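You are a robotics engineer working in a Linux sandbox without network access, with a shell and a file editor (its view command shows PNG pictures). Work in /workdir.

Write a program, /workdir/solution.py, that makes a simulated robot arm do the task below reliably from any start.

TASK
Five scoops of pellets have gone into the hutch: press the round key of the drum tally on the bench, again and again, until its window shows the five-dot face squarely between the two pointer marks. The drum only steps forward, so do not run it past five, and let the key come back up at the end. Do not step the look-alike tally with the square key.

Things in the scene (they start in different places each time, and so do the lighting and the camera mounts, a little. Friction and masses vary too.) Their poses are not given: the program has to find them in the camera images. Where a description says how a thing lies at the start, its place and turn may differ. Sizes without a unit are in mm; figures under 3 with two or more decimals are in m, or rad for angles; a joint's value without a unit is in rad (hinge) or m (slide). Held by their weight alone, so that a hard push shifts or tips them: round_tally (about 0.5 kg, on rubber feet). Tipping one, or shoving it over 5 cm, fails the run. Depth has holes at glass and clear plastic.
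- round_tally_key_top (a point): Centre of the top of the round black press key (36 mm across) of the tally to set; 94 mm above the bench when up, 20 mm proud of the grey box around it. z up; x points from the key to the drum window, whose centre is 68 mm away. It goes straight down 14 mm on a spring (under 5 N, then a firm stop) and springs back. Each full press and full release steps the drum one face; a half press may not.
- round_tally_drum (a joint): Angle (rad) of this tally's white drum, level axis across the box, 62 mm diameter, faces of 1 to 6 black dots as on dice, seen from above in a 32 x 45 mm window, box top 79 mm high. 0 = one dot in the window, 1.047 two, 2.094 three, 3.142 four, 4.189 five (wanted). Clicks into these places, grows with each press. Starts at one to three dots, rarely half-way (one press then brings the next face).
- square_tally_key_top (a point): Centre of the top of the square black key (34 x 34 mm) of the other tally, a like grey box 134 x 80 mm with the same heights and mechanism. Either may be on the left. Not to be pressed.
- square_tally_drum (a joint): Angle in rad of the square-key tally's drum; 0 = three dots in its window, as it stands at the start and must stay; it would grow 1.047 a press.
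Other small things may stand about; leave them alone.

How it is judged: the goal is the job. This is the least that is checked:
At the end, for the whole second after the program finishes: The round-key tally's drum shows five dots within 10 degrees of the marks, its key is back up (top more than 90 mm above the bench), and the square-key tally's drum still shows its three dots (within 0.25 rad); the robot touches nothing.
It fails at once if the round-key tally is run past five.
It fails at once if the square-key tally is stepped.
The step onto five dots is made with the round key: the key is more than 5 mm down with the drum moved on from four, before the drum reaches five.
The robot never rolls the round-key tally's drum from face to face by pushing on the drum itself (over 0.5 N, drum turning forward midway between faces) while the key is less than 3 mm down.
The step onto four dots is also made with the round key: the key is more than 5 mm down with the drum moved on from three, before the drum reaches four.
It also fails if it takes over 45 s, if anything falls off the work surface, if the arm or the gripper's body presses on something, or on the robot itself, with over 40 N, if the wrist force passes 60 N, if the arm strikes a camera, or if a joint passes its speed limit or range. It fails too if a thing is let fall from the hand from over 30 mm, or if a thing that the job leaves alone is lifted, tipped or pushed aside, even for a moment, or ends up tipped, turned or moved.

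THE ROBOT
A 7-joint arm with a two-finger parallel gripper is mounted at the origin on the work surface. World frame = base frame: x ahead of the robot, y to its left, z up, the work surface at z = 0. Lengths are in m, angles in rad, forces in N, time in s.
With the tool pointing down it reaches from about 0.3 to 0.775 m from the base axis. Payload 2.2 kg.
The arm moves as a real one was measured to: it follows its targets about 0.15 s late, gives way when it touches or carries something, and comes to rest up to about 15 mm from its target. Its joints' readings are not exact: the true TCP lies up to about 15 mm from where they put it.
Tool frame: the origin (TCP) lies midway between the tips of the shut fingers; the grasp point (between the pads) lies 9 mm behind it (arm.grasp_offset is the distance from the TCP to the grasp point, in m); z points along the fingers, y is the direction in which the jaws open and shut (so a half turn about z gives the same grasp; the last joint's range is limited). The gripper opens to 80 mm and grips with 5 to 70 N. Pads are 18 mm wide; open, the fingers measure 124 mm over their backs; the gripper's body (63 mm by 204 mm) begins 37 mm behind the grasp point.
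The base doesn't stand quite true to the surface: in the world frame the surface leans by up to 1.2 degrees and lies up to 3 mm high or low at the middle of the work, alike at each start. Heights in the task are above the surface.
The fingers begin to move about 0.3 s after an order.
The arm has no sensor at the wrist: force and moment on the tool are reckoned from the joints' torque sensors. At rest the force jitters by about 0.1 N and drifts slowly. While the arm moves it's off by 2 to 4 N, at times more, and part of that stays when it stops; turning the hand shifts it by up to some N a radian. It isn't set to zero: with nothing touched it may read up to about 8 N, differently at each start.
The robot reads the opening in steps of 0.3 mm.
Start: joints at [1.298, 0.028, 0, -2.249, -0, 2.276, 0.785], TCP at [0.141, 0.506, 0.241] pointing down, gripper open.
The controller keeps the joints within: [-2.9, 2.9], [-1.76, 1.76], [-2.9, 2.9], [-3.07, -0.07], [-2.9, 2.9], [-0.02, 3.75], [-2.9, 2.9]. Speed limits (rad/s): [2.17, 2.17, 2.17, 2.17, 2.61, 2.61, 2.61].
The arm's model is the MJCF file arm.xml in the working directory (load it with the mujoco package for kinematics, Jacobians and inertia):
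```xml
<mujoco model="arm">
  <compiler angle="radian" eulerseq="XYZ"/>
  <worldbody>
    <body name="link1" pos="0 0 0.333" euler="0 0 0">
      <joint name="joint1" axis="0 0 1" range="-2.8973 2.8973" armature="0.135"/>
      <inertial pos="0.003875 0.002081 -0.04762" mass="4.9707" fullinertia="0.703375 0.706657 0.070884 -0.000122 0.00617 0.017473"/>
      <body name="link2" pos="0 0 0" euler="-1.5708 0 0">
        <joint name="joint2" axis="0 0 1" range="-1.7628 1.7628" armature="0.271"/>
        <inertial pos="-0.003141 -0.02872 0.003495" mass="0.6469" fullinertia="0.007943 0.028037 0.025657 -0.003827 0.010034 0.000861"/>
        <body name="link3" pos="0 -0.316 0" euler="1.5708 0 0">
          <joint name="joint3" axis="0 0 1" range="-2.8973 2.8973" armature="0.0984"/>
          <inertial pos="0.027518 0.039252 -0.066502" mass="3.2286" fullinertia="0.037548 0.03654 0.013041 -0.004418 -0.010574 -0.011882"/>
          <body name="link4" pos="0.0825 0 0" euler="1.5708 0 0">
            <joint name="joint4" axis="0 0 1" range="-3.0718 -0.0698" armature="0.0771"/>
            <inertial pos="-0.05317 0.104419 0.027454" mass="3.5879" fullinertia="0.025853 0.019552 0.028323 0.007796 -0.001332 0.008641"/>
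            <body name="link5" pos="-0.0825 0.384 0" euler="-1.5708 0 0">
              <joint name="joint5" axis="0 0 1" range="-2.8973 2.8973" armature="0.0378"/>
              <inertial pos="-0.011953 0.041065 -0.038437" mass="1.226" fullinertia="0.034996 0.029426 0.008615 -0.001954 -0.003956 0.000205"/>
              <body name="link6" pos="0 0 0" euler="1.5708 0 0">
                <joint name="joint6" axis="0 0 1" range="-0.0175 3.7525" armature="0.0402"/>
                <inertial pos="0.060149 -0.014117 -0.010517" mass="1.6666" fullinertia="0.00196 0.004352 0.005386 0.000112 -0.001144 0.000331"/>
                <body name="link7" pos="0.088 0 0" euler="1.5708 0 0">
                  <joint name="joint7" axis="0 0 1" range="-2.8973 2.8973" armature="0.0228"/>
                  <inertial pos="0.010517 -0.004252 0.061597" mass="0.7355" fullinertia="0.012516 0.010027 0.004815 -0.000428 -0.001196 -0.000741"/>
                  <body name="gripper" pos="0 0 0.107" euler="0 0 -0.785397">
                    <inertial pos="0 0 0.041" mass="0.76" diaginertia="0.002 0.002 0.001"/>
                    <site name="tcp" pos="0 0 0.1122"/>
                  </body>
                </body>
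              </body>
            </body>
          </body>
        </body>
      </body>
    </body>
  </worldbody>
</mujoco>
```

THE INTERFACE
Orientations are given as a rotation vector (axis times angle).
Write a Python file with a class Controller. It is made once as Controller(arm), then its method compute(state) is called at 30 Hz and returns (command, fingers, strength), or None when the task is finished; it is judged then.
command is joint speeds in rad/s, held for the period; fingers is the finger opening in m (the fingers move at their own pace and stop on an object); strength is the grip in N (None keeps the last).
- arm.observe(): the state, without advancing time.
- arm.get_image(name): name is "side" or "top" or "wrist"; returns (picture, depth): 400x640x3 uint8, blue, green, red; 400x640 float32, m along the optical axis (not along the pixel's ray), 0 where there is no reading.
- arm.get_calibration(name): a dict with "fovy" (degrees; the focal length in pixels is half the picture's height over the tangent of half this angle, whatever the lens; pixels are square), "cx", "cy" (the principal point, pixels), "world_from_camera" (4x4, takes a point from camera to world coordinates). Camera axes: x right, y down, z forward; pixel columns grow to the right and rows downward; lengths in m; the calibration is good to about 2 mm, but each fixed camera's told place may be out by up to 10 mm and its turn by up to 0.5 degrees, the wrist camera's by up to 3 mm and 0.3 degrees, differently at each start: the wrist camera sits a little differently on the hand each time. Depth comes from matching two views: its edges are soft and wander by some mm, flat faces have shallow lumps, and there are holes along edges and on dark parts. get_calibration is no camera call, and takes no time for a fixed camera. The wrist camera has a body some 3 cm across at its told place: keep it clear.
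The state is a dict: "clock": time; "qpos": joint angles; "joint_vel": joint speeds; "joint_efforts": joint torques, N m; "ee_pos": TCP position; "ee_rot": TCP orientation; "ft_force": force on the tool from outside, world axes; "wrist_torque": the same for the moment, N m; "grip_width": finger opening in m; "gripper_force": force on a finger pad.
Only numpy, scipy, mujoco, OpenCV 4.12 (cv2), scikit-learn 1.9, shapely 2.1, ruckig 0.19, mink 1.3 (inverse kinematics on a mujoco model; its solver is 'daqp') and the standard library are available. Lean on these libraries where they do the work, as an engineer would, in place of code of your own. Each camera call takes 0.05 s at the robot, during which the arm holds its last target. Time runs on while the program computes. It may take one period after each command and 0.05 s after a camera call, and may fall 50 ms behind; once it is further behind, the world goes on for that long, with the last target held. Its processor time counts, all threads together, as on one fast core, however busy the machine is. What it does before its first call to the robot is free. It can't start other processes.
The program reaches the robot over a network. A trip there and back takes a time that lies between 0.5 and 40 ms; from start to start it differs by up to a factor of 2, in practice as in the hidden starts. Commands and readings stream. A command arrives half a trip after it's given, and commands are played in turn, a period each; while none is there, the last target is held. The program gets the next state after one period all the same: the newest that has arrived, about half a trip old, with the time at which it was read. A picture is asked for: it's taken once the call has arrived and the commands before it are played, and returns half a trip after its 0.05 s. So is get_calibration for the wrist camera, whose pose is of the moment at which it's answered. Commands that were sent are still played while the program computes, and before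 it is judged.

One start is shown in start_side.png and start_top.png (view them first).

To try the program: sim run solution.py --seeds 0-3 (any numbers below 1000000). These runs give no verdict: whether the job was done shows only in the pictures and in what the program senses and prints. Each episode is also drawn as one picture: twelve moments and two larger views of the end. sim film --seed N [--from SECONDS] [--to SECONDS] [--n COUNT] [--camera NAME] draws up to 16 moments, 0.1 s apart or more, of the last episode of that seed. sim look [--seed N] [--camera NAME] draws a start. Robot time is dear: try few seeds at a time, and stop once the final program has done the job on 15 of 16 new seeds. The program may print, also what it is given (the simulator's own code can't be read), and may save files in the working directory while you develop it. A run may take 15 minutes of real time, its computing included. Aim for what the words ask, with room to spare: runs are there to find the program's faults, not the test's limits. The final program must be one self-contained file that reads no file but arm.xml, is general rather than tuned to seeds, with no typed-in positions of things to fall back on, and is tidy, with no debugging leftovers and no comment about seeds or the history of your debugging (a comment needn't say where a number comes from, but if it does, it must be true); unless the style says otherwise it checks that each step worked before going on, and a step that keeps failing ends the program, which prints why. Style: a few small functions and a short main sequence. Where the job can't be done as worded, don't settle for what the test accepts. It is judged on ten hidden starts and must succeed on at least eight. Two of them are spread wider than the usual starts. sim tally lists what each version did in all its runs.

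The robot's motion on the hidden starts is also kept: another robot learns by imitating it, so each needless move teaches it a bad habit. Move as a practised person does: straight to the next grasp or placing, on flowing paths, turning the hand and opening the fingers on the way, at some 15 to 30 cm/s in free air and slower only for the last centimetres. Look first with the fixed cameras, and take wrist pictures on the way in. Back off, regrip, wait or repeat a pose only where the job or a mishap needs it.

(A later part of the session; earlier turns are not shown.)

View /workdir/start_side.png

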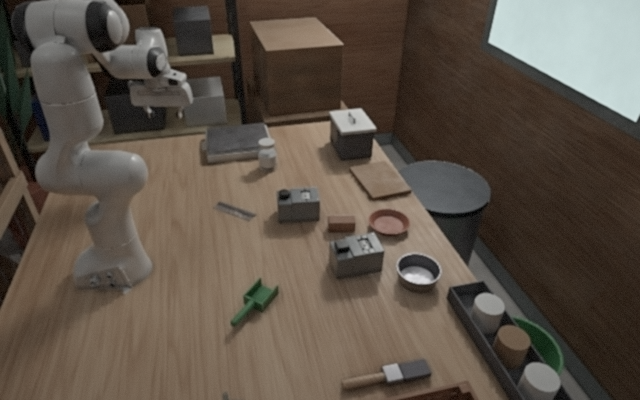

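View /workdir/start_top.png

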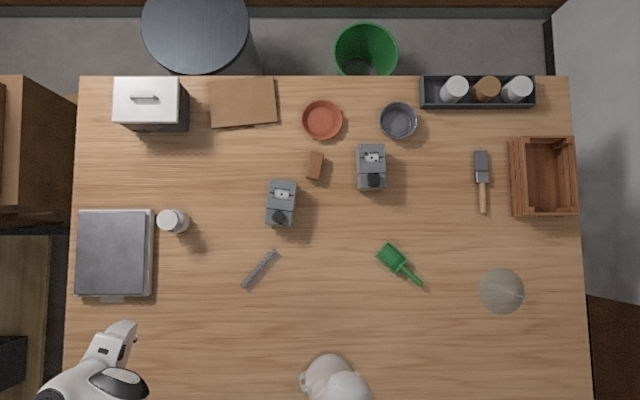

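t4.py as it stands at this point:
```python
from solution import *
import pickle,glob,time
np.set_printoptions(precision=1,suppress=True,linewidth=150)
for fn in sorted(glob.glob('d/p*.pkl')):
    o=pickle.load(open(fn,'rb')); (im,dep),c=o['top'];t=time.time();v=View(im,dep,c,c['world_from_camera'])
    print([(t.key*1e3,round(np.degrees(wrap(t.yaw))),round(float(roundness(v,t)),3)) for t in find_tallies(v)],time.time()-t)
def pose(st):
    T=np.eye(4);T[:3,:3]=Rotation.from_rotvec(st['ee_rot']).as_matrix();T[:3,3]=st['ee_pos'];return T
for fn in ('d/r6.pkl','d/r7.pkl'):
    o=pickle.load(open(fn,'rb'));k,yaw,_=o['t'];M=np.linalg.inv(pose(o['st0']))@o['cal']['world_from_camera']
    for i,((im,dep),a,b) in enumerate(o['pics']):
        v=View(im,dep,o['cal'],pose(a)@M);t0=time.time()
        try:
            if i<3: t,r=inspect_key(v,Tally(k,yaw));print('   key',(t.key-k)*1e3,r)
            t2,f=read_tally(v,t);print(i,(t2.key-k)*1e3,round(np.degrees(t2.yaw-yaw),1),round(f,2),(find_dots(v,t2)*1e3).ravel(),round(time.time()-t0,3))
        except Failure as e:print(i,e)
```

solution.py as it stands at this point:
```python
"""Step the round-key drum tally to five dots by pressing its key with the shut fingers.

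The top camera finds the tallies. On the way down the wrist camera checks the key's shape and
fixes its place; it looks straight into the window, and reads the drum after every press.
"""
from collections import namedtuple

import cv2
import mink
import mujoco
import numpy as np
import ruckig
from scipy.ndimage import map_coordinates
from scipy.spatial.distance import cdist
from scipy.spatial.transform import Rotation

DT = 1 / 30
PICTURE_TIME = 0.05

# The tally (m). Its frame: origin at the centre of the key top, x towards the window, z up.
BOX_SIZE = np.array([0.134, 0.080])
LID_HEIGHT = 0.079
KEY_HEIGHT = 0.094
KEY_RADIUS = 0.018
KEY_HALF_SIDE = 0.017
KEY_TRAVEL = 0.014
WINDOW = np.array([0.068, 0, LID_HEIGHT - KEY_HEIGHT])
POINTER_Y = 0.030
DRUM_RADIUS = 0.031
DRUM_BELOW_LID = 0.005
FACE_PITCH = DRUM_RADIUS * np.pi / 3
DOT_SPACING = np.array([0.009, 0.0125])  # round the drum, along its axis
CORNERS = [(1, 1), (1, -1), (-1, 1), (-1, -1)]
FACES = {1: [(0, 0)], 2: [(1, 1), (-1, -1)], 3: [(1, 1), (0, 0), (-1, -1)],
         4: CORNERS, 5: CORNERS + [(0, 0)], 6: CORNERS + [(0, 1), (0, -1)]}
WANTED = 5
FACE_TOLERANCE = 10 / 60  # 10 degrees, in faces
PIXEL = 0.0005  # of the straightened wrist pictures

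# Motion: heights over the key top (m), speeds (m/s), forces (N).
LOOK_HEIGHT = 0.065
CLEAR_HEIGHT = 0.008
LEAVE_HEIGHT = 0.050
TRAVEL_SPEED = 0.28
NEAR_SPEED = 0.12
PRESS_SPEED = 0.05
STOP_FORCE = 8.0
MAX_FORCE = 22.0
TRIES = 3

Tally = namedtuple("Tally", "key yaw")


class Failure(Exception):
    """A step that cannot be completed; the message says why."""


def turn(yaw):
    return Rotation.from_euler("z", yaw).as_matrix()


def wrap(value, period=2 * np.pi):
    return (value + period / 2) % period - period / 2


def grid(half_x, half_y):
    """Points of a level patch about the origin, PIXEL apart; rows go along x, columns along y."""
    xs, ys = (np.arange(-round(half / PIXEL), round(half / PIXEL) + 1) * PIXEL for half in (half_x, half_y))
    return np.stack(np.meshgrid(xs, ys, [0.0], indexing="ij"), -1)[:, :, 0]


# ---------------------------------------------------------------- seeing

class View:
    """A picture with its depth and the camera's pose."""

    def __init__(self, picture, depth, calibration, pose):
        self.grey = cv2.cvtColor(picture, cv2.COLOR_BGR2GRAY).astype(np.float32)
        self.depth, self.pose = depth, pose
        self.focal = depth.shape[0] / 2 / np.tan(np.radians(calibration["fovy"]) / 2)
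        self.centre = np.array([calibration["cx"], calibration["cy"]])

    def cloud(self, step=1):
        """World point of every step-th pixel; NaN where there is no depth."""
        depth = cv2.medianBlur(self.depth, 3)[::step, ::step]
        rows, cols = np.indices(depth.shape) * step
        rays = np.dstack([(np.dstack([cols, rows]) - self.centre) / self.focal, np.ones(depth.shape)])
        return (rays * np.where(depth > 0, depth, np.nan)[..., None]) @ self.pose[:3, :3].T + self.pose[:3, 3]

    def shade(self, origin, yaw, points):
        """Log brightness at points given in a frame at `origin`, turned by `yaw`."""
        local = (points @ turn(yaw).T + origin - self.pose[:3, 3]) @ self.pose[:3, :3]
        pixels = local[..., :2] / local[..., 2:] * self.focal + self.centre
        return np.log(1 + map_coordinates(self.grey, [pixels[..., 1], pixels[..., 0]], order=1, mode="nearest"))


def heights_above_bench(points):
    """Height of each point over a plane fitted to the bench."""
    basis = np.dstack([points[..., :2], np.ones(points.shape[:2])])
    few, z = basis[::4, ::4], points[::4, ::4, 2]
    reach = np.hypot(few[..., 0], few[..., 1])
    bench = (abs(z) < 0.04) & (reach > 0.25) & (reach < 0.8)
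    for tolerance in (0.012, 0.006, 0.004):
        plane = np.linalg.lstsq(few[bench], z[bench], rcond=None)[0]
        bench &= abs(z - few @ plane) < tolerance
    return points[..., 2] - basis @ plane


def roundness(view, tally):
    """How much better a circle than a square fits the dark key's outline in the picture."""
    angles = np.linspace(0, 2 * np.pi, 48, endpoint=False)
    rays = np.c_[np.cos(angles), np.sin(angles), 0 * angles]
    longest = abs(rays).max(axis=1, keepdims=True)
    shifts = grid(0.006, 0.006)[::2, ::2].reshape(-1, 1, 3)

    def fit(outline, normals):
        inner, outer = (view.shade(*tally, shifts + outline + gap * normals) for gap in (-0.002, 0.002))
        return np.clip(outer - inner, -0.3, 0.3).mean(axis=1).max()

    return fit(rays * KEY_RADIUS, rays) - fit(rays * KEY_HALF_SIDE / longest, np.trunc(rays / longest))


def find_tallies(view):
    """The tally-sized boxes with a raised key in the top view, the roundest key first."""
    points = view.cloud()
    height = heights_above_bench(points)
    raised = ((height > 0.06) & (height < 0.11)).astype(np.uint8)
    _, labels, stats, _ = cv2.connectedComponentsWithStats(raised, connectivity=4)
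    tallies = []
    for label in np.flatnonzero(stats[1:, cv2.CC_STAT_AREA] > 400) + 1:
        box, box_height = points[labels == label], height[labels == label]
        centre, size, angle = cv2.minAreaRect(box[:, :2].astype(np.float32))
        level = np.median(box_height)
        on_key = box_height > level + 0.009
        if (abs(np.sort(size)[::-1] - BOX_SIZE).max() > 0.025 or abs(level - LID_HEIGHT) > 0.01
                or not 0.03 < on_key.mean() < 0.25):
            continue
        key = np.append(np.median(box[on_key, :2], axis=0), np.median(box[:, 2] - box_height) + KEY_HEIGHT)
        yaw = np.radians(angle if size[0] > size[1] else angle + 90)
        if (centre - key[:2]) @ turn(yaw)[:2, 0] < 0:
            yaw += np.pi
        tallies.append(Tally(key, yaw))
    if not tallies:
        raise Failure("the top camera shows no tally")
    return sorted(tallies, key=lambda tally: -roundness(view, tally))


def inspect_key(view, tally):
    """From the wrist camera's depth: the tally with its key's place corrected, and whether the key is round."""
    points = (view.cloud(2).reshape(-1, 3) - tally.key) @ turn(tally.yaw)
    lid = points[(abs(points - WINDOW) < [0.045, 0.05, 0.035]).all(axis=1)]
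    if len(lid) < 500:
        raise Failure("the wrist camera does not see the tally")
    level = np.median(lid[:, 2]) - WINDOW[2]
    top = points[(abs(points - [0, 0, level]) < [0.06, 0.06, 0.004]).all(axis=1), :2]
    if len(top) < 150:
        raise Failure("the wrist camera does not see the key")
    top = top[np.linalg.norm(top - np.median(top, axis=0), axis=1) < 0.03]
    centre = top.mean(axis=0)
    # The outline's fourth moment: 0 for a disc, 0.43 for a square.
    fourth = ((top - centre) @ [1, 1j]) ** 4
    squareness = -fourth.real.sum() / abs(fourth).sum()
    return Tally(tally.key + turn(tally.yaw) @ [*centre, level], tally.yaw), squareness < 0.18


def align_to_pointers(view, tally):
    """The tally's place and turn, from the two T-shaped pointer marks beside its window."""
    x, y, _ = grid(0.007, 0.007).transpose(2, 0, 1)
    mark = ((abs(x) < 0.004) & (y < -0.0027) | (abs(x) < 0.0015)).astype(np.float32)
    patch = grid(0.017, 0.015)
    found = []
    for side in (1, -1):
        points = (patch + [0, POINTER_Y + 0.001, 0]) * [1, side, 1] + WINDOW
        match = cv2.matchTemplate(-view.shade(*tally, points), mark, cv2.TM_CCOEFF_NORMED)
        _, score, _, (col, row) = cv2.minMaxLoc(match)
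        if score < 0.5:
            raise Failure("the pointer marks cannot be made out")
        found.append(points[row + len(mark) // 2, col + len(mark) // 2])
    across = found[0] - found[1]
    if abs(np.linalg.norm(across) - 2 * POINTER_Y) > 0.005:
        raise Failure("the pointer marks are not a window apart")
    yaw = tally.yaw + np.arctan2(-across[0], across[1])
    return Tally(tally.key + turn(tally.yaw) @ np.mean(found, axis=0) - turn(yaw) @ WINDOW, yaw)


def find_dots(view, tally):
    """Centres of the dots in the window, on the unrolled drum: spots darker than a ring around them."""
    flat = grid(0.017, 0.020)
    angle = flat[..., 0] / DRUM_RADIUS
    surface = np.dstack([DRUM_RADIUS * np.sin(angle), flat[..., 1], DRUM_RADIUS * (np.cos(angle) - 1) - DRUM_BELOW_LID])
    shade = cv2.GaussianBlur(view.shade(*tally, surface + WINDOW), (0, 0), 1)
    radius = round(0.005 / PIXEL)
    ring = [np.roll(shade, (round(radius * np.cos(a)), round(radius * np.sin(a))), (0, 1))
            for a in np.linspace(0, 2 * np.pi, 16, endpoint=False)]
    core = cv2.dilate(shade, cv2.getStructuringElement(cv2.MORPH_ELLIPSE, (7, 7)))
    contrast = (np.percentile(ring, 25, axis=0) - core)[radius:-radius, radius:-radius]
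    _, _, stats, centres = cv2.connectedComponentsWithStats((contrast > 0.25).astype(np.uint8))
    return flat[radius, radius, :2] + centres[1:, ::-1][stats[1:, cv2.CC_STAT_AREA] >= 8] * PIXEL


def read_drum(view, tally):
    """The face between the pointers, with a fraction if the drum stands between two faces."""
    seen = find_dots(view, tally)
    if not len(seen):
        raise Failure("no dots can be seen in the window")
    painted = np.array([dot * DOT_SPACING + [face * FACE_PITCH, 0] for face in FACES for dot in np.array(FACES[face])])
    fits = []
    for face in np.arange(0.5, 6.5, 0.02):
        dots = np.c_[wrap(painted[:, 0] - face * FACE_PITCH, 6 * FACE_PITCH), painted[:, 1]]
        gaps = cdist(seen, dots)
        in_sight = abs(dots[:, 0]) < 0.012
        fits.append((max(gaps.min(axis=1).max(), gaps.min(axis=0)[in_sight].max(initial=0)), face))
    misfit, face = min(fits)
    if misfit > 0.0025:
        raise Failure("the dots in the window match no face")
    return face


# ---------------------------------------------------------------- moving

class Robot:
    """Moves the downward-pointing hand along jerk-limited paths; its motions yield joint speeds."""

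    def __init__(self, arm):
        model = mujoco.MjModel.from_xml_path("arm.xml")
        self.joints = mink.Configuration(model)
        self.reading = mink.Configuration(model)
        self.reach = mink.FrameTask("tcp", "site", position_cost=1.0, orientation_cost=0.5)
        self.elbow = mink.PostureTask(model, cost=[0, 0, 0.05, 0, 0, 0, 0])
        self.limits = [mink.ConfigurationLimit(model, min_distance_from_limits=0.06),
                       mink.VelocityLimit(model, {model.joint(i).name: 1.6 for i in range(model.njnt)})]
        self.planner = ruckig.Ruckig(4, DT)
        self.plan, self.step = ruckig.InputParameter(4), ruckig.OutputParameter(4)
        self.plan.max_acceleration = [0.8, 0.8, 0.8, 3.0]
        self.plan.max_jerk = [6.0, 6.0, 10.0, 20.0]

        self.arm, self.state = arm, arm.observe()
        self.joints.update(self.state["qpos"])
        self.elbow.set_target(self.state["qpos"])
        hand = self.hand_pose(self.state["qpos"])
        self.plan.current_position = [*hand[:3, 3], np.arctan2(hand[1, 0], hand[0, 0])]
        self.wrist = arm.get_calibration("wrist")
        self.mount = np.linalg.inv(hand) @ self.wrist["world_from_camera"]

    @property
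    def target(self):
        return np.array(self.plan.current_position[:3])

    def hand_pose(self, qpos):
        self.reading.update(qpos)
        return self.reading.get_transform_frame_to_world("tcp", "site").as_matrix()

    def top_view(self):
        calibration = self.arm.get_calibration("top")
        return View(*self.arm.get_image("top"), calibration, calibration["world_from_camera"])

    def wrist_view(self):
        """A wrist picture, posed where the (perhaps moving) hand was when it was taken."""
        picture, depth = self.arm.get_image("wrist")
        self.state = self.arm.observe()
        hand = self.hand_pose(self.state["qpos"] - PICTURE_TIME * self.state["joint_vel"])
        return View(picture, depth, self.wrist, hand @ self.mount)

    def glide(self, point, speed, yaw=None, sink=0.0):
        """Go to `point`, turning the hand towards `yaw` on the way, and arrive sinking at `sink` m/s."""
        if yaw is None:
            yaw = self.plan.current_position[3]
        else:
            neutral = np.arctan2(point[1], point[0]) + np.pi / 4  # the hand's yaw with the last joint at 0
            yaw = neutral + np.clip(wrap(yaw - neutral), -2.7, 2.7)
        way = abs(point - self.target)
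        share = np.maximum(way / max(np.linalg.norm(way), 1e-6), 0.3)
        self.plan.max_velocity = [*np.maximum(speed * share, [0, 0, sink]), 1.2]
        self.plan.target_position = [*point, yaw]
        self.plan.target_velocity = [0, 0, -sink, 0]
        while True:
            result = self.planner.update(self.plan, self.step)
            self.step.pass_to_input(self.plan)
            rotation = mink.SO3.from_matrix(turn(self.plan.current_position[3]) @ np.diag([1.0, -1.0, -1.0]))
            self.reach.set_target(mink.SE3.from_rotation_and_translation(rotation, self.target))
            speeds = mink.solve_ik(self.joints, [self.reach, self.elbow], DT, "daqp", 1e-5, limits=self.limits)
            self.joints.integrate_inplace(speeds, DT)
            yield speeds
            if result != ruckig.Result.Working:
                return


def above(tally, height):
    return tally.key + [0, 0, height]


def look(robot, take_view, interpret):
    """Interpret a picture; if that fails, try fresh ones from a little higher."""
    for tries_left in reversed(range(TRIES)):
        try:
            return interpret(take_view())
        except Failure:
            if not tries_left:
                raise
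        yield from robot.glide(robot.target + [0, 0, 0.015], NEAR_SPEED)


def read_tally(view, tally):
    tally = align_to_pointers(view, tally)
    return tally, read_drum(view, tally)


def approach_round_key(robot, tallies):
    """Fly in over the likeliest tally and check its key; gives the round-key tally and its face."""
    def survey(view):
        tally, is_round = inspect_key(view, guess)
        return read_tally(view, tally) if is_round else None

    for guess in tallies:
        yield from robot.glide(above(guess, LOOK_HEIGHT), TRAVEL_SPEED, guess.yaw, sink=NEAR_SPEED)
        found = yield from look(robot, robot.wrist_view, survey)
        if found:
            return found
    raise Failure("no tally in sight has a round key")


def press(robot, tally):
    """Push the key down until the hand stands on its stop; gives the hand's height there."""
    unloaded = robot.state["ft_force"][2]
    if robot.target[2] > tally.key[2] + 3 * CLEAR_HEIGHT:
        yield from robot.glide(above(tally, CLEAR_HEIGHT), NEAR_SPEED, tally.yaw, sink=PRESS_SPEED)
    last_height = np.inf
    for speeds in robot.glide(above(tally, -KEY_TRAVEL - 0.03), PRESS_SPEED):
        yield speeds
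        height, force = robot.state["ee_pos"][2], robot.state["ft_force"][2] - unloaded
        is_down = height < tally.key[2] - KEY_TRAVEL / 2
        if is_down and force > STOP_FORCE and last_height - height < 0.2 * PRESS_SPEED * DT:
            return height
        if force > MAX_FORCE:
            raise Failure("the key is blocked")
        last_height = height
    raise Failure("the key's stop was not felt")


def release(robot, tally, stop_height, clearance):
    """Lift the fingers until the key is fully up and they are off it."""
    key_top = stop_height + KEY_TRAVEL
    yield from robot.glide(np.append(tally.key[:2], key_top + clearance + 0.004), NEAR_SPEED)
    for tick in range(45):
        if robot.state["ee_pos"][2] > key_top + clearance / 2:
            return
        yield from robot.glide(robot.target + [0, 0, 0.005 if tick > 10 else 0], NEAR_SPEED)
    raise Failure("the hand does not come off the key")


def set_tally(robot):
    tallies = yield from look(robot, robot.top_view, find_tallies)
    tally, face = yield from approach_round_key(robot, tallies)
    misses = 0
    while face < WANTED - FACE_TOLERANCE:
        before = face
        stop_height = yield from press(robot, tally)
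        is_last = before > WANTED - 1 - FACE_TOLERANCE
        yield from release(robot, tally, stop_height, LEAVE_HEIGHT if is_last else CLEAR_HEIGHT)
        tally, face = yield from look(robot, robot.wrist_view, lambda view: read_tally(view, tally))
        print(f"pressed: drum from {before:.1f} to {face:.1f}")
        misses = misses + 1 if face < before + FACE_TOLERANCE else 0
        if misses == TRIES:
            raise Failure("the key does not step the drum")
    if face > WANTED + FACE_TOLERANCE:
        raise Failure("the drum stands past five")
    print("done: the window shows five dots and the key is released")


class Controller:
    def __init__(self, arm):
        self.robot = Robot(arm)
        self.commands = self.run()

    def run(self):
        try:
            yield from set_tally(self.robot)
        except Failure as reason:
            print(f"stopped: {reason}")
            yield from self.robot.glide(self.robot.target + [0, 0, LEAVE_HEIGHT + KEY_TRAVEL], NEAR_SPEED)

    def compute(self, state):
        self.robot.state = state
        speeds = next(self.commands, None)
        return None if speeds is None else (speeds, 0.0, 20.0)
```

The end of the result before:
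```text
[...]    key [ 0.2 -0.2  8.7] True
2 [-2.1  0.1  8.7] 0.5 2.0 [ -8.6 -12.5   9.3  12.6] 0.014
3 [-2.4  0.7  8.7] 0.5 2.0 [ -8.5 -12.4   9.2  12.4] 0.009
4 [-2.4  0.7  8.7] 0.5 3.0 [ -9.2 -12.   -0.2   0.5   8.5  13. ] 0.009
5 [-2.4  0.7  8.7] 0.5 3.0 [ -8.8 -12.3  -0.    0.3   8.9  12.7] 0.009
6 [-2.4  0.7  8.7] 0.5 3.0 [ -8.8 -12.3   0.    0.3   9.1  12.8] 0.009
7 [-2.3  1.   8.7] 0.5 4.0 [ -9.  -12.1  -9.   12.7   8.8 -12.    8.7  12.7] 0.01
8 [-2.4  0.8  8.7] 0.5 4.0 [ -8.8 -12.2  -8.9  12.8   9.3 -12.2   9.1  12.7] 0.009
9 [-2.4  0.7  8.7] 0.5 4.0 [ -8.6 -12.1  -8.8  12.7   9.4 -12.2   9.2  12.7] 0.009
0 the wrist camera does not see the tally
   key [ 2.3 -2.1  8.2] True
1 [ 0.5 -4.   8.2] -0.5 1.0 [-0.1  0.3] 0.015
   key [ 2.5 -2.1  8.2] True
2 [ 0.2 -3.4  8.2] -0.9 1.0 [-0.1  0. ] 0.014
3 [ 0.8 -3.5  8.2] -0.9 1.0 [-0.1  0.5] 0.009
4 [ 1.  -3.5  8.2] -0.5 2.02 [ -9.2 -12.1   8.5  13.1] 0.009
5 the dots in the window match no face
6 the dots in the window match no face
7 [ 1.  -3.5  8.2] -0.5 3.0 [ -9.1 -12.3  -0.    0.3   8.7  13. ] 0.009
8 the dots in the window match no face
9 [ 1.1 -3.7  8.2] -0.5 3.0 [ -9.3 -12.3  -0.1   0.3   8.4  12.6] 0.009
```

```bash
cd /workdir; cat > t5.py <<'E'
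from solution import *
import pickle
np.set_printoptions(precision=1,suppress=True,linewidth=150)
def pose(st):
    T=np.eye(4);T[:3,:3]=Rotation.from_rotvec(st['ee_rot']).as_matrix();T[:3,3]=st['ee_pos'];return T
rows=[]
for fn in ('d/r6.pkl','d/r7.pkl'):
    o=pickle.load(open(fn,'rb'));k,yaw,_=o['t'];M=np.linalg.inv(pose(o['st0']))@o['cal']['world_from_camera'];row=[]
    for i,((im,dep),a,b) in list(enumerate(o['pics']))[1:]:
        view=View(im,dep,o['cal'],pose(a)@M)
        if i<3: t,r=inspect_key(view,Tally(k,yaw))
        tally=align_to_pointers(view,t);print(i,find_dots(view,tally).ravel()*1e3)
        flat = grid(0.017, 0.020);angle = flat[..., 0] / DRUM_RADIUS
        surface = np.dstack([DRUM_RADIUS * np.sin(angle), flat[..., 1], DRUM_RADIUS * (np.cos(angle) - 1) - DRUM_BELOW_LID])
        row.append(np.exp(view.shade(*tally,surface+WINDOW)))
    rows.append(np.hstack(row))
cv2.imwrite('a.png',cv2.resize(np.vstack(rows),None,fx=2.5,fy=2.5).astype('u1'))
E
python t5.py
```

View /workdir/a.png

```text
1 [ -8.7 -12.2   9.3  12.7]
2 [ -8.6 -12.5   9.3  12.6]
3 [ -8.5 -12.4   9.2  12.4]
4 [ -9.2 -12.   -0.2   0.5   8.5  13. ]
5 [ -8.8 -12.3  -0.    0.3   8.9  12.7]
6 [ -8.8 -12.3   0.    0.3   9.1  12.8]
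7 [ -9.  -12.1  -9.   12.7   8.8 -12.    8.7  12.7]
8 [ -8.8 -12.2  -8.9  12.8   9.3 -12.2   9.1  12.7]
9 [ -8.6 -12.1  -8.8  12.7   9.4 -12.2   9.2  12.7]
1 [-0.1  0.3]
2 [-0.1  0. ]
3 [-0.1  0.5]
4 [ -9.2 -12.1   8.5  13.1]
5 [ -9.2 -12.6]
6 [ -8.9 -12.4]
7 [ -9.1 -12.3  -0.    0.3   8.7  13. ]
8 [ -9.1 -12.3  -0.    0.3]
9 [ -9.3 -12.3  -0.1   0.3   8.4  12.6]
```

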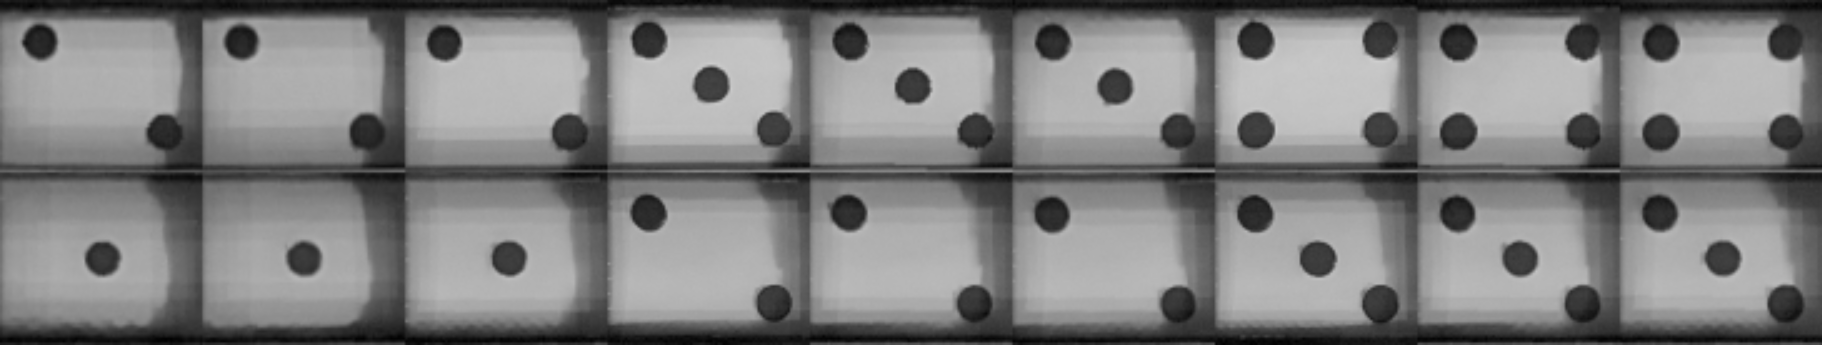

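```bash
cd /workdir; python - <<'E'
s=open('solution.py').read()
a=s.index('def find_dots');b=s.index('def read_drum')
s=s[:a]+'''def dot_scores(view, tally):
    """Points of the unrolled drum, and for each the share of a dot's rim that is seen around it.

    Only the direction of the edges counts, so a dot in the window's shadow scores like a lit one.
    """
    flat = grid(0.017, 0.019)
    angle = flat[..., 0] / DRUM_RADIUS
    surface = np.dstack([DRUM_RADIUS * np.sin(angle), flat[..., 1], DRUM_RADIUS * (np.cos(angle) - 1) - DRUM_BELOW_LID])
    edges = np.dstack(np.gradient(cv2.GaussianBlur(view.shade(*tally, surface + WINDOW), (0, 0), 1)))
    edges /= np.maximum(np.linalg.norm(edges, axis=2, keepdims=True), 0.04)
    offsets = grid(0.004, 0.004)[..., :2]
    distance = np.linalg.norm(offsets, axis=2, keepdims=True)
    on_rim = abs(distance - DOT_RADIUS) < PIXEL
    rim = offsets / DOT_RADIUS * on_rim / on_rim.sum()
    scores = cv2.matchTemplate(edges.astype(np.float32), rim.astype(np.float32), cv2.TM_CCORR)
    margin = len(rim) // 2
    return flat[margin:-margin, margin:-margin, :2], scores


'''+s[b:]
s=s.replace('''    seen = find_dots(view, tally)
''','''    places, scores = dot_scores(view, tally)
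    seen = places[(scores > 0.6) & (scores == cv2.dilate(scores, np.ones((9, 9))))]
''').replace("DOT_SPACING =","DOT_RADIUS = 0.0035\nDOT_SPACING =")
open('solution.py','w').write(s)
E
cat > wrap_tail.py <<'E'

import pickle,os,time
_V=View;_LOG=dict(views=[],log=[],reads=[])
_rt=read_tally
def read_tally(view,tally):
    _LOG['reads'].append((view.__dict__,tuple(tally)))
    return _rt(view,tally)
_ik=inspect_key
def inspect_key(view,tally):
    _LOG['views'].append((view.__dict__,tuple(tally)))
    return _ik(view,tally)
_ft=find_tallies
def find_tallies(view):
    _LOG['top']=view.__dict__
    r=_ft(view)
    return r[::-1] if FLIP else r
_C=Controller
class Controller(_C):
    def compute(s,st):
        r=super().compute(st)
        _LOG['log'].append((st,s.robot.target))
        if MID and len(_LOG['reads'])==2 and len(_LOG['log'])%2==0 and st['ee_pos'][2]<_LOG['reads'][-1][1][0][2]-.002:
            _LOG.setdefault('mid',[]).append(s.robot.wrist_view().__dict__)
        if r is None:
            n='d/e%d.pkl'%time.time_ns();pickle.dump(_LOG,open(n,'wb'));print(n)
        return r
E
mk(){ (cat solution.py; echo "FLIP=$1;MID=$2"; cat wrap_tail.py) > dev.py; }
sed -i 's/(find_dots(v,t2)\*1e3).ravel()/peaks(v,t2)/; 3a def peaks(v,t):\n    p,s=dot_scores(v,t);return [int(100*x) for x in np.sort(s[s==cv2.dilate(s,np.ones((9,9)))])[::-1][:6]]' t4.py; python t4.py | tail -26
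mk 1 1; sim run dev.py --seeds 6-7
```

```text
[(array([566.4, 177.7,  85.5]), -32, 0.031), (array([ 550.9, -140. ,   86.5]), -19, -0.058)] 0.03040170669555664
   key [-0.2 -0.3  8.7] True
0 [-1.8 -0.8  8.7] 0.5 1.98 [98, 95, 23, 21, 19, 18] 0.021
   key [ 0.1 -0.2  8.7] True
1 [-2.2 -0.5  8.7] 1.0 1.98 [98, 97, 10, 7, 6, 4] 0.016
   key [ 0.2 -0.2  8.7] True
2 [-2.1  0.1  8.7] 0.5 1.98 [99, 97, 22, 3, 2, 2] 0.016
3 [-2.4  0.7  8.7] 0.5 1.98 [99, 97, 19, 11, 1, 0] 0.01
4 [-2.4  0.7  8.7] 0.5 3.02 [99, 98, 97, 33, 9, 6] 0.01
5 [-2.4  0.7  8.7] 0.5 3.0 [98, 98, 96, 40, 16, 14] 0.01
6 [-2.4  0.7  8.7] 0.5 3.0 [99, 98, 96, 37, 12, 12] 0.01
7 [-2.3  1.   8.7] 0.5 4.0 [98, 98, 97, 97, 34, 5] 0.01
8 [-2.4  0.8  8.7] 0.5 4.0 [98, 98, 96, 95, 37, 13] 0.011
9 [-2.4  0.7  8.7] 0.5 4.0 [99, 98, 96, 96, 32, 24] 0.01
0 the wrist camera does not see the tally
   key [ 2.3 -2.1  8.2] True
1 [ 0.5 -4.   8.2] -0.5 1.0 [99, 22, 12, 7, 6, 3] 0.016
   key [ 2.5 -2.1  8.2] True
2 [ 0.2 -3.4  8.2] -0.9 1.0 [99, 31, 7, 6, 5, 5] 0.017
3 [ 0.8 -3.5  8.2] -0.9 1.0 [99, 22, 13, 8, 8, 6] 0.01
4 [ 1.  -3.5  8.2] -0.5 2.0 [98, 97, 8, 4, 3, 2] 0.01
5 [ 1.  -3.2  8.2] -0.5 2.0 [99, 97, 41, 28, 27, 23] 0.01
6 [ 0.7 -3.   8.2] -0.9 1.98 [99, 97, 30, 14, 10, 9] 0.01
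7 [ 1.  -3.5  8.2] -0.5 3.0 [99, 98, 94, 2, 1, -1] 0.011
8 [ 1.  -3.5  8.2] -0.5 3.0 [99, 98, 97, 35, 23, 15] 0.01
9 [ 1.1 -3.7  8.2] -0.5 3.0 [99, 99, 97, 38, 25, 20] 0.01
seed 6: ran (7.92 s)
  peaks (forces smoothed over 0.04 s; joint_speed as a share of its limit): {'wrist_N': 15.85, 'joint_speed': 0.44}
  printed:
    stopped: the key is blocked
    d/e1799214711556276715.pkl
seed 7: ran (7.57 s)
  peaks (forces smoothed over 0.04 s; joint_speed as a share of its limit): {'wrist_N': 20.27, 'joint_speed': 0.26}
  printed:
    stopped: the key is blocked
    d/e1799214711217026689.pkl
seed 6 drawn, picture: /workdir/pics/film_10_6.png
seed 7 drawn, picture: /workdir/pics/film_10_7.png
2 run
```

```bash
cd /workdir; cat > t6.py <<'E'
from solution import *
import pickle,glob,sys
np.set_printoptions(precision=1,suppress=True,linewidth=150)
def V(d): v=View.__new__(View);v.__dict__=d;return v
if __name__=='__main__':
  ims=[]
  for fn in sys.argv[1:]:
    o=pickle.load(open(fn,'rb'))
    for d,t in o['views']:
        r=inspect_key(V(d),Tally(*t));print('key',t[0]*1e3,r[0].key*1e3,r[1]);ims.append(d['grey'])
    k=read_tally(V(o['reads'][0][0]),Tally(*o['reads'][0][1]))[0].key
    for st,p in o['log'][-100::2]: print('%.2f'%st['clock'],(p[:3]-k)*1e3,(st['ee_pos']-k)*1e3,st['ft_force'])
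  cv2.imwrite('a.png',np.hstack(ims).astype('u1'))
E
python t6.py d/e*
```

View /workdir/a.png

```text
key [563.4 256.6  90.7] [575.1 257.7 105.6] False
key [ 476.3 -115.2   93.8] [ 484.1 -115.   107.2] True
2.91 [ 54.6 272.4  40.8] [ 73.6 324.6  28.5] [ 1.6 -0.7 -0.1]
2.98 [ 51.1 254.2  42.3] [ 71.6 304.4  30.3] [ 0.4 -1.7 -0.6]
3.04 [ 47.6 236.   43.9] [ 68.6 283.6  32.8] [ 0.4 -2.4  0.1]
3.11 [ 44.1 217.8  45.5] [ 64.6 263.6  35.5] [ 1.  -2.9 -0.7]
3.17 [ 40.5 199.7  47.1] [ 60.  244.7  38. ] [ 2.  -3.  -0.7]
3.24 [ 37.  181.5  48.7] [ 55.3 226.6  40.2] [ 0.4 -2.5  0.8]
3.31 [ 33.5 163.3  50.3] [ 50.7 208.7  42. ] [ 0.9 -1.8  0.6]
3.38 [ 30.  145.1  51.9] [ 46.4 190.7  43.6] [ 0.3 -3.3  0.3]
3.44 [ 26.5 127.   53.5] [ 42.4 172.4  45.2] [-0.4 -2.   0.1]
3.51 [ 23.  108.8  55.1] [ 38.5 153.8  46.7] [ 0.2 -3.8  0.7]
3.58 [19.4 90.6 56.6] [ 34.6 135.2  48.4] [-1.  -1.9 -1.1]
3.64 [15.9 72.5 58.2] [ 30.7 116.8  50.1] [-0.5 -2.4 -0.5]
3.71 [12.4 54.3 59.8] [26.8 98.4 51.9] [-0.8 -3.7 -1.4]
3.77 [ 8.9 37.2 61.4] [22.9 80.1 53.7] [ 0.4 -4.2 -1.4]
3.84 [ 5.4 22.8 63. ] [19.  61.9 55.5] [-0.1 -2.4 -0.9]
3.91 [ 1.9 11.9 64.6] [15.2 43.9 57.3] [-0.7 -3.5  1.1]
3.98 [-1.7  4.5 65. ] [11.5 27.  59. ] [ 0.2 -3.6  0.5]
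4.04 [-4.6  0.7 62.2] [ 7.9 12.8 60.4] [ 0.3 -3.8 -0.9]
4.11 [-5.7 -0.4 56. ] [ 4.3  2.4 61.5] [ 0.6 -4.6  0.9]
4.17 [-5.7 -0.4 48.1] [ 0.6 -3.6 61.3] [-0.6 -5.5  0.8]
4.30 [-5.5 -0.4 40.2] [-5.5 -4.5 55.5] [-0.5 -5.3  1.4]
4.37 [-4.2 -0.3 32.3] [-7.4 -2.5 51.1] [-0.4 -4.2  0.9]
4.43 [-2.7 -0.2 24.4] [-8.2 -0.9 46.8] [ 0.1 -3.8  1.2]
4.50 [-1.3 -0.1 16.6] [-8.2 -0.3 41.5] [ 0.3 -3.2  1.4]
4.57 [-0.1 -0.  10.9] [-7.7 -0.4 34.7] [-0.7 -3.   2.3]
4.63 [-0.  -0.   7.3] [-7.  -0.6 26.5] [-0.1 -2.2  1.5]
4.70 [-0. -0.  4.] [-6.6 -0.6 18. ] [-0.4 -2.6  1.1]
4.77 [-0.  -0.   0.6] [-6.4 -0.4 10.5] [-0.9 -3.7  0.9]
4.83 [-0.  -0.  -2.7] [-6.  -0.4  5.2] [-0.6 -3.2  2. ]
4.90 [-0. -0. -6.] [-5.4 -0.5  1.8] [-0.5 -3.7  1.9]
4.97 [-0.  -0.  -9.4] [-5.  -0.6 -0.6] [-0.2 -4.1  2. ]
5.03 [ -0.   -0.  -12.7] [-4.9 -0.7 -2.7] [-0.5 -4.1  2.9]
5.10 [ -0.  -0. -16.] [-4.9 -0.7 -4.8] [-1.8 -3.6  5.5]
5.17 [ -0.   -0.  -19.4] [-4.9 -0.7 -6.8] [-1.5 -3.6  4.8]
5.23 [ -0.   -0.  -22.7] [-4.9 -0.7 -9.2] [-1.5 -4.1  3.9]
5.30 [ -0.  -0. -26.] [ -4.9  -0.7 -12.2] [-1.5 -4.1  3.4]
5.37 [ -0.   -0.  -29.4] [ -4.9  -0.7 -15.8] [-1.2 -4.1  3.3]
5.43 [ -0.   -0.  -32.2] [ -4.5  -0.9 -16.4] [-8.3 -1.7 14.8]
5.50 [ -0.   -0.  -32.3] [ -4.5  -0.8 -16.5] [-5.8 -2.8 16. ]
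5.57 [ -0.   -0.  -28.9] [ -4.5  -0.8 -16.5] [-6.1 -2.7 16.6]
5.63 [ -0.   -0.  -22.2] [ -4.5  -0.8 -16.6] [-6.1 -2.8 16.7]
5.70 [ -0.   -0.  -14.2] [ -4.5  -0.8 -16.5] [-6.6 -2.6 16.3]
5.77 [-0.  -0.  -6.2] [ -4.3  -0.9 -16.2] [-6.6 -2.  10. ]
5.83 [-0.  -0.   1.8] [ -4.   -0.9 -15.7] [-2.6 -2.7  1.9]
5.90 [-0.  -0.   9.8] [ -2.3  -1.3 -14.2] [-2.1 -2.7  1.1]
5.97 [-0.  -0.  17.8] [  0.9  -2.1 -10. ] [-2.2 -3.6 -0.1]
6.03 [-0.  -0.  25.6] [ 4.1 -2.8 -3.7] [-1.2 -4.3  0.4]
6.10 [-0.  -0.  31.7] [ 5.9 -3.2  4.1] [-0.8 -4.2 -0.1]
6.17 [-0.  -0.  34.3] [ 6.7 -3.4 12.8] [ 0.1 -3.5 -0.9]
6.23 [-0.  -0.  34.6] [ 6.8 -3.4 21.5] [-0.5 -3.7 -0.1]
key [ 497.3 -120.4   95.8] [ 505.1 -123.3  108.4] False
key [637.3 107.9  92.4] [646.3 107.5 109.2] True
3.27 [-143.1 -224.    36.9] [-152.2 -229.6   49.9] [ 2.  -0.2  0.7]
3.34 [-136.3 -216.9   37.2] [-152.  -228.6   44.3] [ 1.5 -0.7  0.2]
3.41 [-128.  -206.2   38.9] [-150.9 -227.    39.8] [ 0.9 -1.3 -0.2]
3.48 [-119.5 -192.3   40.7] [-147.6 -223.5   37.4] [-0.3 -1.9 -0.2]
3.54 [-111.  -176.7   42.4] [-140.8 -216.4   38. ] [ 0.1 -2.9 -0.7]
3.61 [-102.5 -160.7   44.1] [-130.8 -204.8   40.6] [-0.4 -3.5 -0.1]
3.67 [ -93.9 -144.8   45.9] [-120.1 -188.9   43.6] [-0.2 -1.6 -0.4]
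3.74 [ -85.4 -128.9   47.6] [-109.9 -170.7   46.1] [-0.3 -0.8  0.5]
3.81 [ -76.9 -113.    49.4] [-101.  -152.3   47.9] [ 1.2 -1.   0.1]
3.88 [-68.4 -97.1  51.1] [ -92.9 -135.    49.4] [-0.3 -0.3 -0.4]
3.94 [-59.9 -81.2  52.9] [ -84.9 -119.1   51.1] [ 0.2  1.1 -1.3]
4.01 [-51.3 -65.3  54.6] [ -76.8 -103.9   53.1] [-0.1 -1.1 -0.2]
4.08 [-42.8 -49.4  56.3] [-68.7 -88.7  55.1] [ 0.7 -1.   1.2]
4.14 [-34.3 -33.9  58.1] [-60.5 -73.3  57.1] [ 0.3 -1.8  0.9]
4.21 [-25.8 -20.5  59.8] [-52.3 -57.5  59. ] [ 0.9 -1.6  0.3]
4.28 [-17.6 -10.5  61.5] [-44.2 -41.6  60.9] [-0.8 -1.   0.3]
4.34 [-11.4  -4.   61.2] [-36.1 -26.4  62.7] [-0.1 -0.9  0.3]
4.41 [-8.4 -1.  57.6] [-28.1 -13.3  64.3] [ 0.2 -0.6  0. ]
4.47 [-7.7 -0.3 50.7] [-20.6  -3.6  65.2] [ 0.  -2.  -0.2]
4.54 [-7.7 -0.3 42.8] [-14.6   1.7  63.8] [ 1.  -1.1  2.2]
4.66 [-6.7 -0.2 35. ] [-10.3   1.9  53.5] [-0.  -2.1  1. ]
4.72 [-4.6 -0.2 27.1] [-10.6  -0.   46. ] [-0.  -1.8  0.1]
4.79 [-2.3 -0.1 19.3] [-11.3  -1.3  39.3] [-0.7 -2.3  1.1]
4.86 [-0.4 -0.1 12.6] [-11.8  -1.5  33. ] [-0.4 -1.   0.4]
4.92 [-0.  -0.   8.5] [-11.3  -1.4  26.6] [-0.4 -1.7  0.7]
4.99 [-0.   0.   5.2] [-9.8 -1.2 19.9] [-1.5 -2.   0.8]
5.06 [-0.   0.   1.8] [-8.1 -0.9 13.3] [-0.2 -1.3  0.8]
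5.12 [-0.   0.  -1.5] [-6.8 -0.7  7.7] [-0.2 -1.8 -0. ]
5.19 [-0.   0.  -4.8] [-6.  -0.5  3.6] [-0.1 -1.9 -0.1]
5.26 [-0.   0.  -8.2] [-5.5 -0.5  0.5] [-0.5 -2.   0.7]
5.33 [ -0.    0.  -11.5] [-5.4 -0.4 -2. ] [-0.9 -1.7  1.2]
5.39 [ -0.    0.  -14.8] [-5.4 -0.4 -4.5] [-1.5 -1.1  2.3]
5.46 [ -0.    0.  -18.2] [-5.4 -0.4 -7. ] [-1.7 -1.3  4.1]
5.53 [ -0.    0.  -21.5] [-5.4 -0.4 -9.1] [-1.5 -1.4  4.5]
5.59 [ -0.    0.  -24.8] [ -5.5  -0.4 -11.4] [-0.6 -2.2  4. ]
5.66 [ -0.    0.  -28.2] [ -5.5  -0.4 -14.4] [ 1.1 -2.1  3.4]
5.72 [ -0.    0.  -31.5] [ -5.4  -0.4 -17.9] [ 0.6 -1.2  3.5]
5.79 [ -0.    0.  -34.3] [ -5.   -0.4 -18.9] [-8.3 -2.1 11.1]
5.86 [ -0.    0.  -34.5] [ -5.1  -0.4 -19.1] [-5.1 -1.8 14.4]
5.92 [ -0.    0.  -31.1] [ -5.1  -0.4 -19.1] [-5.  -1.8 15.1]
5.99 [ -0.    0.  -24.3] [ -5.1  -0.4 -19.1] [-5.  -1.7 14.8]
6.06 [ -0.    0.  -16.4] [ -5.   -0.4 -19. ] [-6.2 -1.7 13.6]
6.12 [-0.   0.  -8.4] [ -4.7  -0.3 -18.7] [-6.5 -1.7  8.6]
6.19 [-0.   0.  -0.4] [ -4.2  -0.3 -18. ] [-2.1 -1.5  1.4]
6.26 [-0.   0.   7.6] [ -2.1   0.1 -15.8] [-1.9 -0.6  1.2]
6.33 [-0.   0.  15.6] [  1.2   0.6 -10.8] [ 0.  -0.6 -0.8]
6.39 [-0.   0.  23.5] [ 4.5  1.2 -3.7] [-0.4 -1.1 -1.4]
6.46 [-0.   0.  29.6] [6.4 1.5 4.6] [-0.3 -2.5 -0.9]
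6.53 [-0.   0.  32.2] [ 7.1  1.6 13.4] [-1.5 -1.8 -1.4]
6.59 [-0.   0.  32.5] [ 7.   1.5 22. ] [ 0.2 -1.4 -0.6]
```

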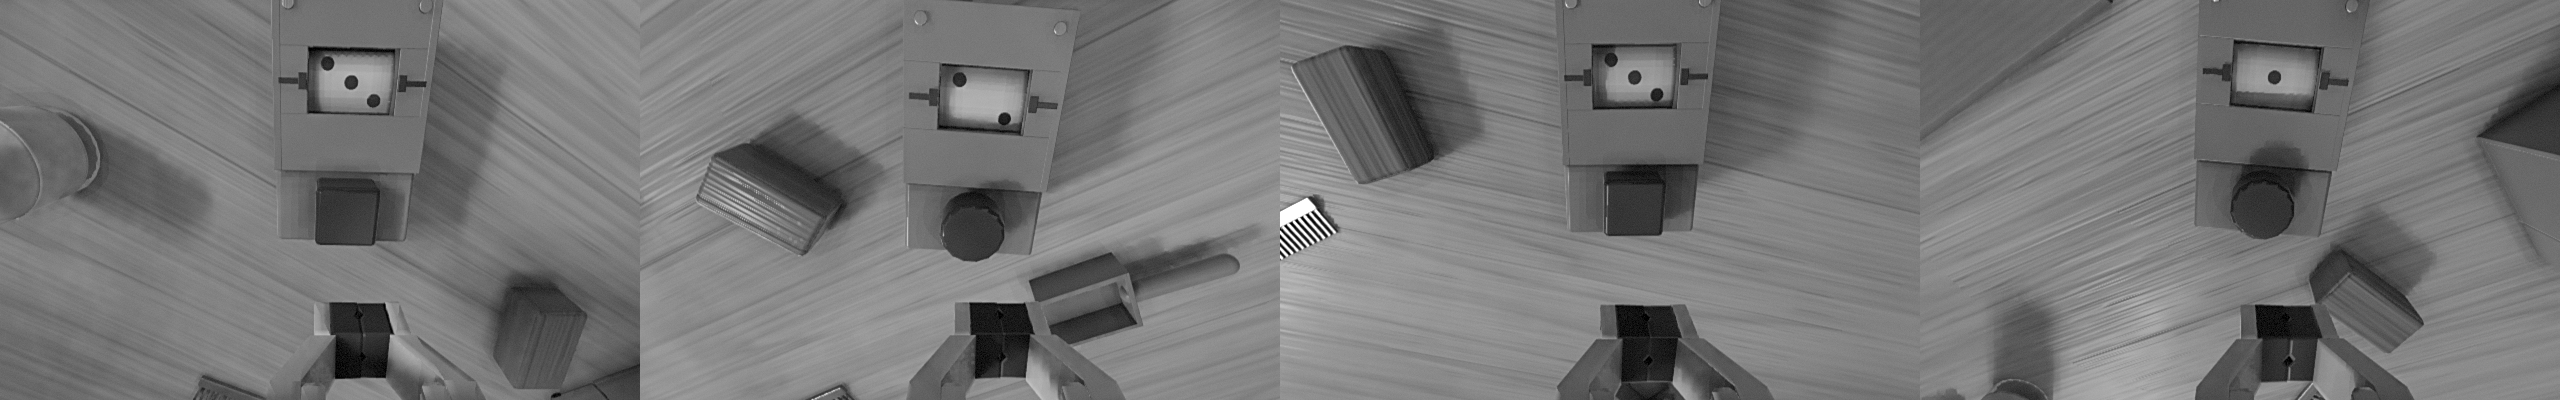

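```bash
cd /workdir; python - <<'E'
s=open('solution.py').read()
a=s.index('def press(');b=s.index('def set_tally')
s=s[:a]+'''def stroke(robot, tally):
    """The way down through the key, slowing towards its stop."""
    if robot.target[2] > tally.key[2] + 3 * CLEAR_HEIGHT:
        yield from robot.glide(above(tally, CLEAR_HEIGHT), NEAR_SPEED, tally.yaw, sink=PRESS_SPEED)
    yield from robot.glide(above(tally, -KEY_TRAVEL - 0.004), PRESS_SPEED, sink=SEAT_SPEED)
    yield from robot.glide(above(tally, -KEY_TRAVEL - 0.035), SEAT_SPEED)


def press(robot, tally):
    """Push the key down until the hand stands on its stop; gives the hand's height there."""
    unloaded = robot.state["ft_force"][2]
    last_height, last_force = np.inf, 0.0
    for speeds in stroke(robot, tally):
        yield speeds
        height, force = robot.state["ee_pos"][2], robot.state["ft_force"][2] - unloaded
        steady_force = min(force, last_force)
        is_down = height < tally.key[2] - KEY_TRAVEL / 2
        is_still = last_height - height < 0.25 * SEAT_SPEED * DT
        if is_down and is_still and steady_force > STOP_FORCE:
            return height
        if steady_force > MAX_FORCE:
            raise Failure("the key is blocked")
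        last_height, last_force = height, force
    raise Failure("the key's stop was not felt")


def release(robot, stop_height, clearance):
    """Lift the fingers until the key is fully up and they are off it."""
    key_top = stop_height + KEY_TRAVEL
    yield from robot.glide(np.append(robot.target[:2], key_top + clearance + 0.004), NEAR_SPEED)
    for tick in range(25):
        if robot.state["ee_pos"][2] > key_top + clearance / 2:
            return
        extra_lift = 0.005 if tick > 15 else 0.0  # only once the arm has had time to follow
        yield from robot.glide(robot.target + [0, 0, extra_lift], NEAR_SPEED)
    raise Failure("the hand does not come off the key")


'''+s[b:]
s=s.replace("release(robot, tally, stop","release(robot, stop")
s=s.replace('''    return tally.key + [0, 0, height]
''','''    """The point to aim at to bring the sinking fingertips to `height` over the middle of the key."""
    outward = tally.key[:2] / np.linalg.norm(tally.key[:2])
    return tally.key + np.append(SINK_DRIFT * outward, height)
''').replace("LOOK_HEIGHT = 0.065","LOOK_HEIGHT = 0.075").replace("PRESS_SPEED = 0.05\n","PRESS_SPEED = 0.06\nSEAT_SPEED = 0.03\nSINK_DRIFT = 0.004  # a sinking hand runs about this much nearer the base than its target\n")
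s=s.replace('''    print("done: the window shows five dots and the key is released")''','''    yield from look(robot, robot.wrist_view, lambda view: inspect_key(view, tally))
    print("done: the window shows five dots and the key is up")''')
s=s.replace('"the wrist camera does not see the key"','"the wrist camera does not see the key standing up"')
s=s.replace('''"""From the wrist camera's depth: the tally with its key's place corrected, and whether the key is round."""''','''"""Find the raised key in the wrist camera's depth: the corrected tally, and whether its key is round."""''')
open('solution.py','w').write(s)
E
cat > mk.sh <<'E'
(cat solution.py; echo "FLIP=$1;MID=$2"; cat wrap_tail.py) > dev.py
E
mkdir -p old; mv d/e* old; sh mk.sh 0 1; sim run dev.py --seeds 7-8
```

```text
seed 7: ran (10.75 s, 0.1 s of it while the program computed)
  peaks (forces smoothed over 0.04 s; joint_speed as a share of its limit): {'wrist_N': 13.88, 'joint_speed': 0.34}
  printed:
    pressed: drum from 2.0 to 3.0
    pressed: drum from 3.0 to 4.0
    pressed: drum from 4.0 to 5.0
    done: the window shows five dots and the key is up
    d/e1799214781290427657.pkl
seed 8: ran (9.42 s)
  peaks (forces smoothed over 0.04 s; joint_speed as a share of its limit): {'wrist_N': 12.61, 'joint_speed': 0.26}
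  printed:
    pressed: drum from 2.0 to 3.0
    pressed: drum from 3.0 to 4.0
    pressed: drum from 4.0 to 5.0
    done: the window shows five dots and the key is up
    d/e1799214782972568723.pkl
seed 7 drawn, picture: /workdir/pics/film_12_7.png
seed 8 drawn, picture: /workdir/pics/film_12_8.png
2 run
```

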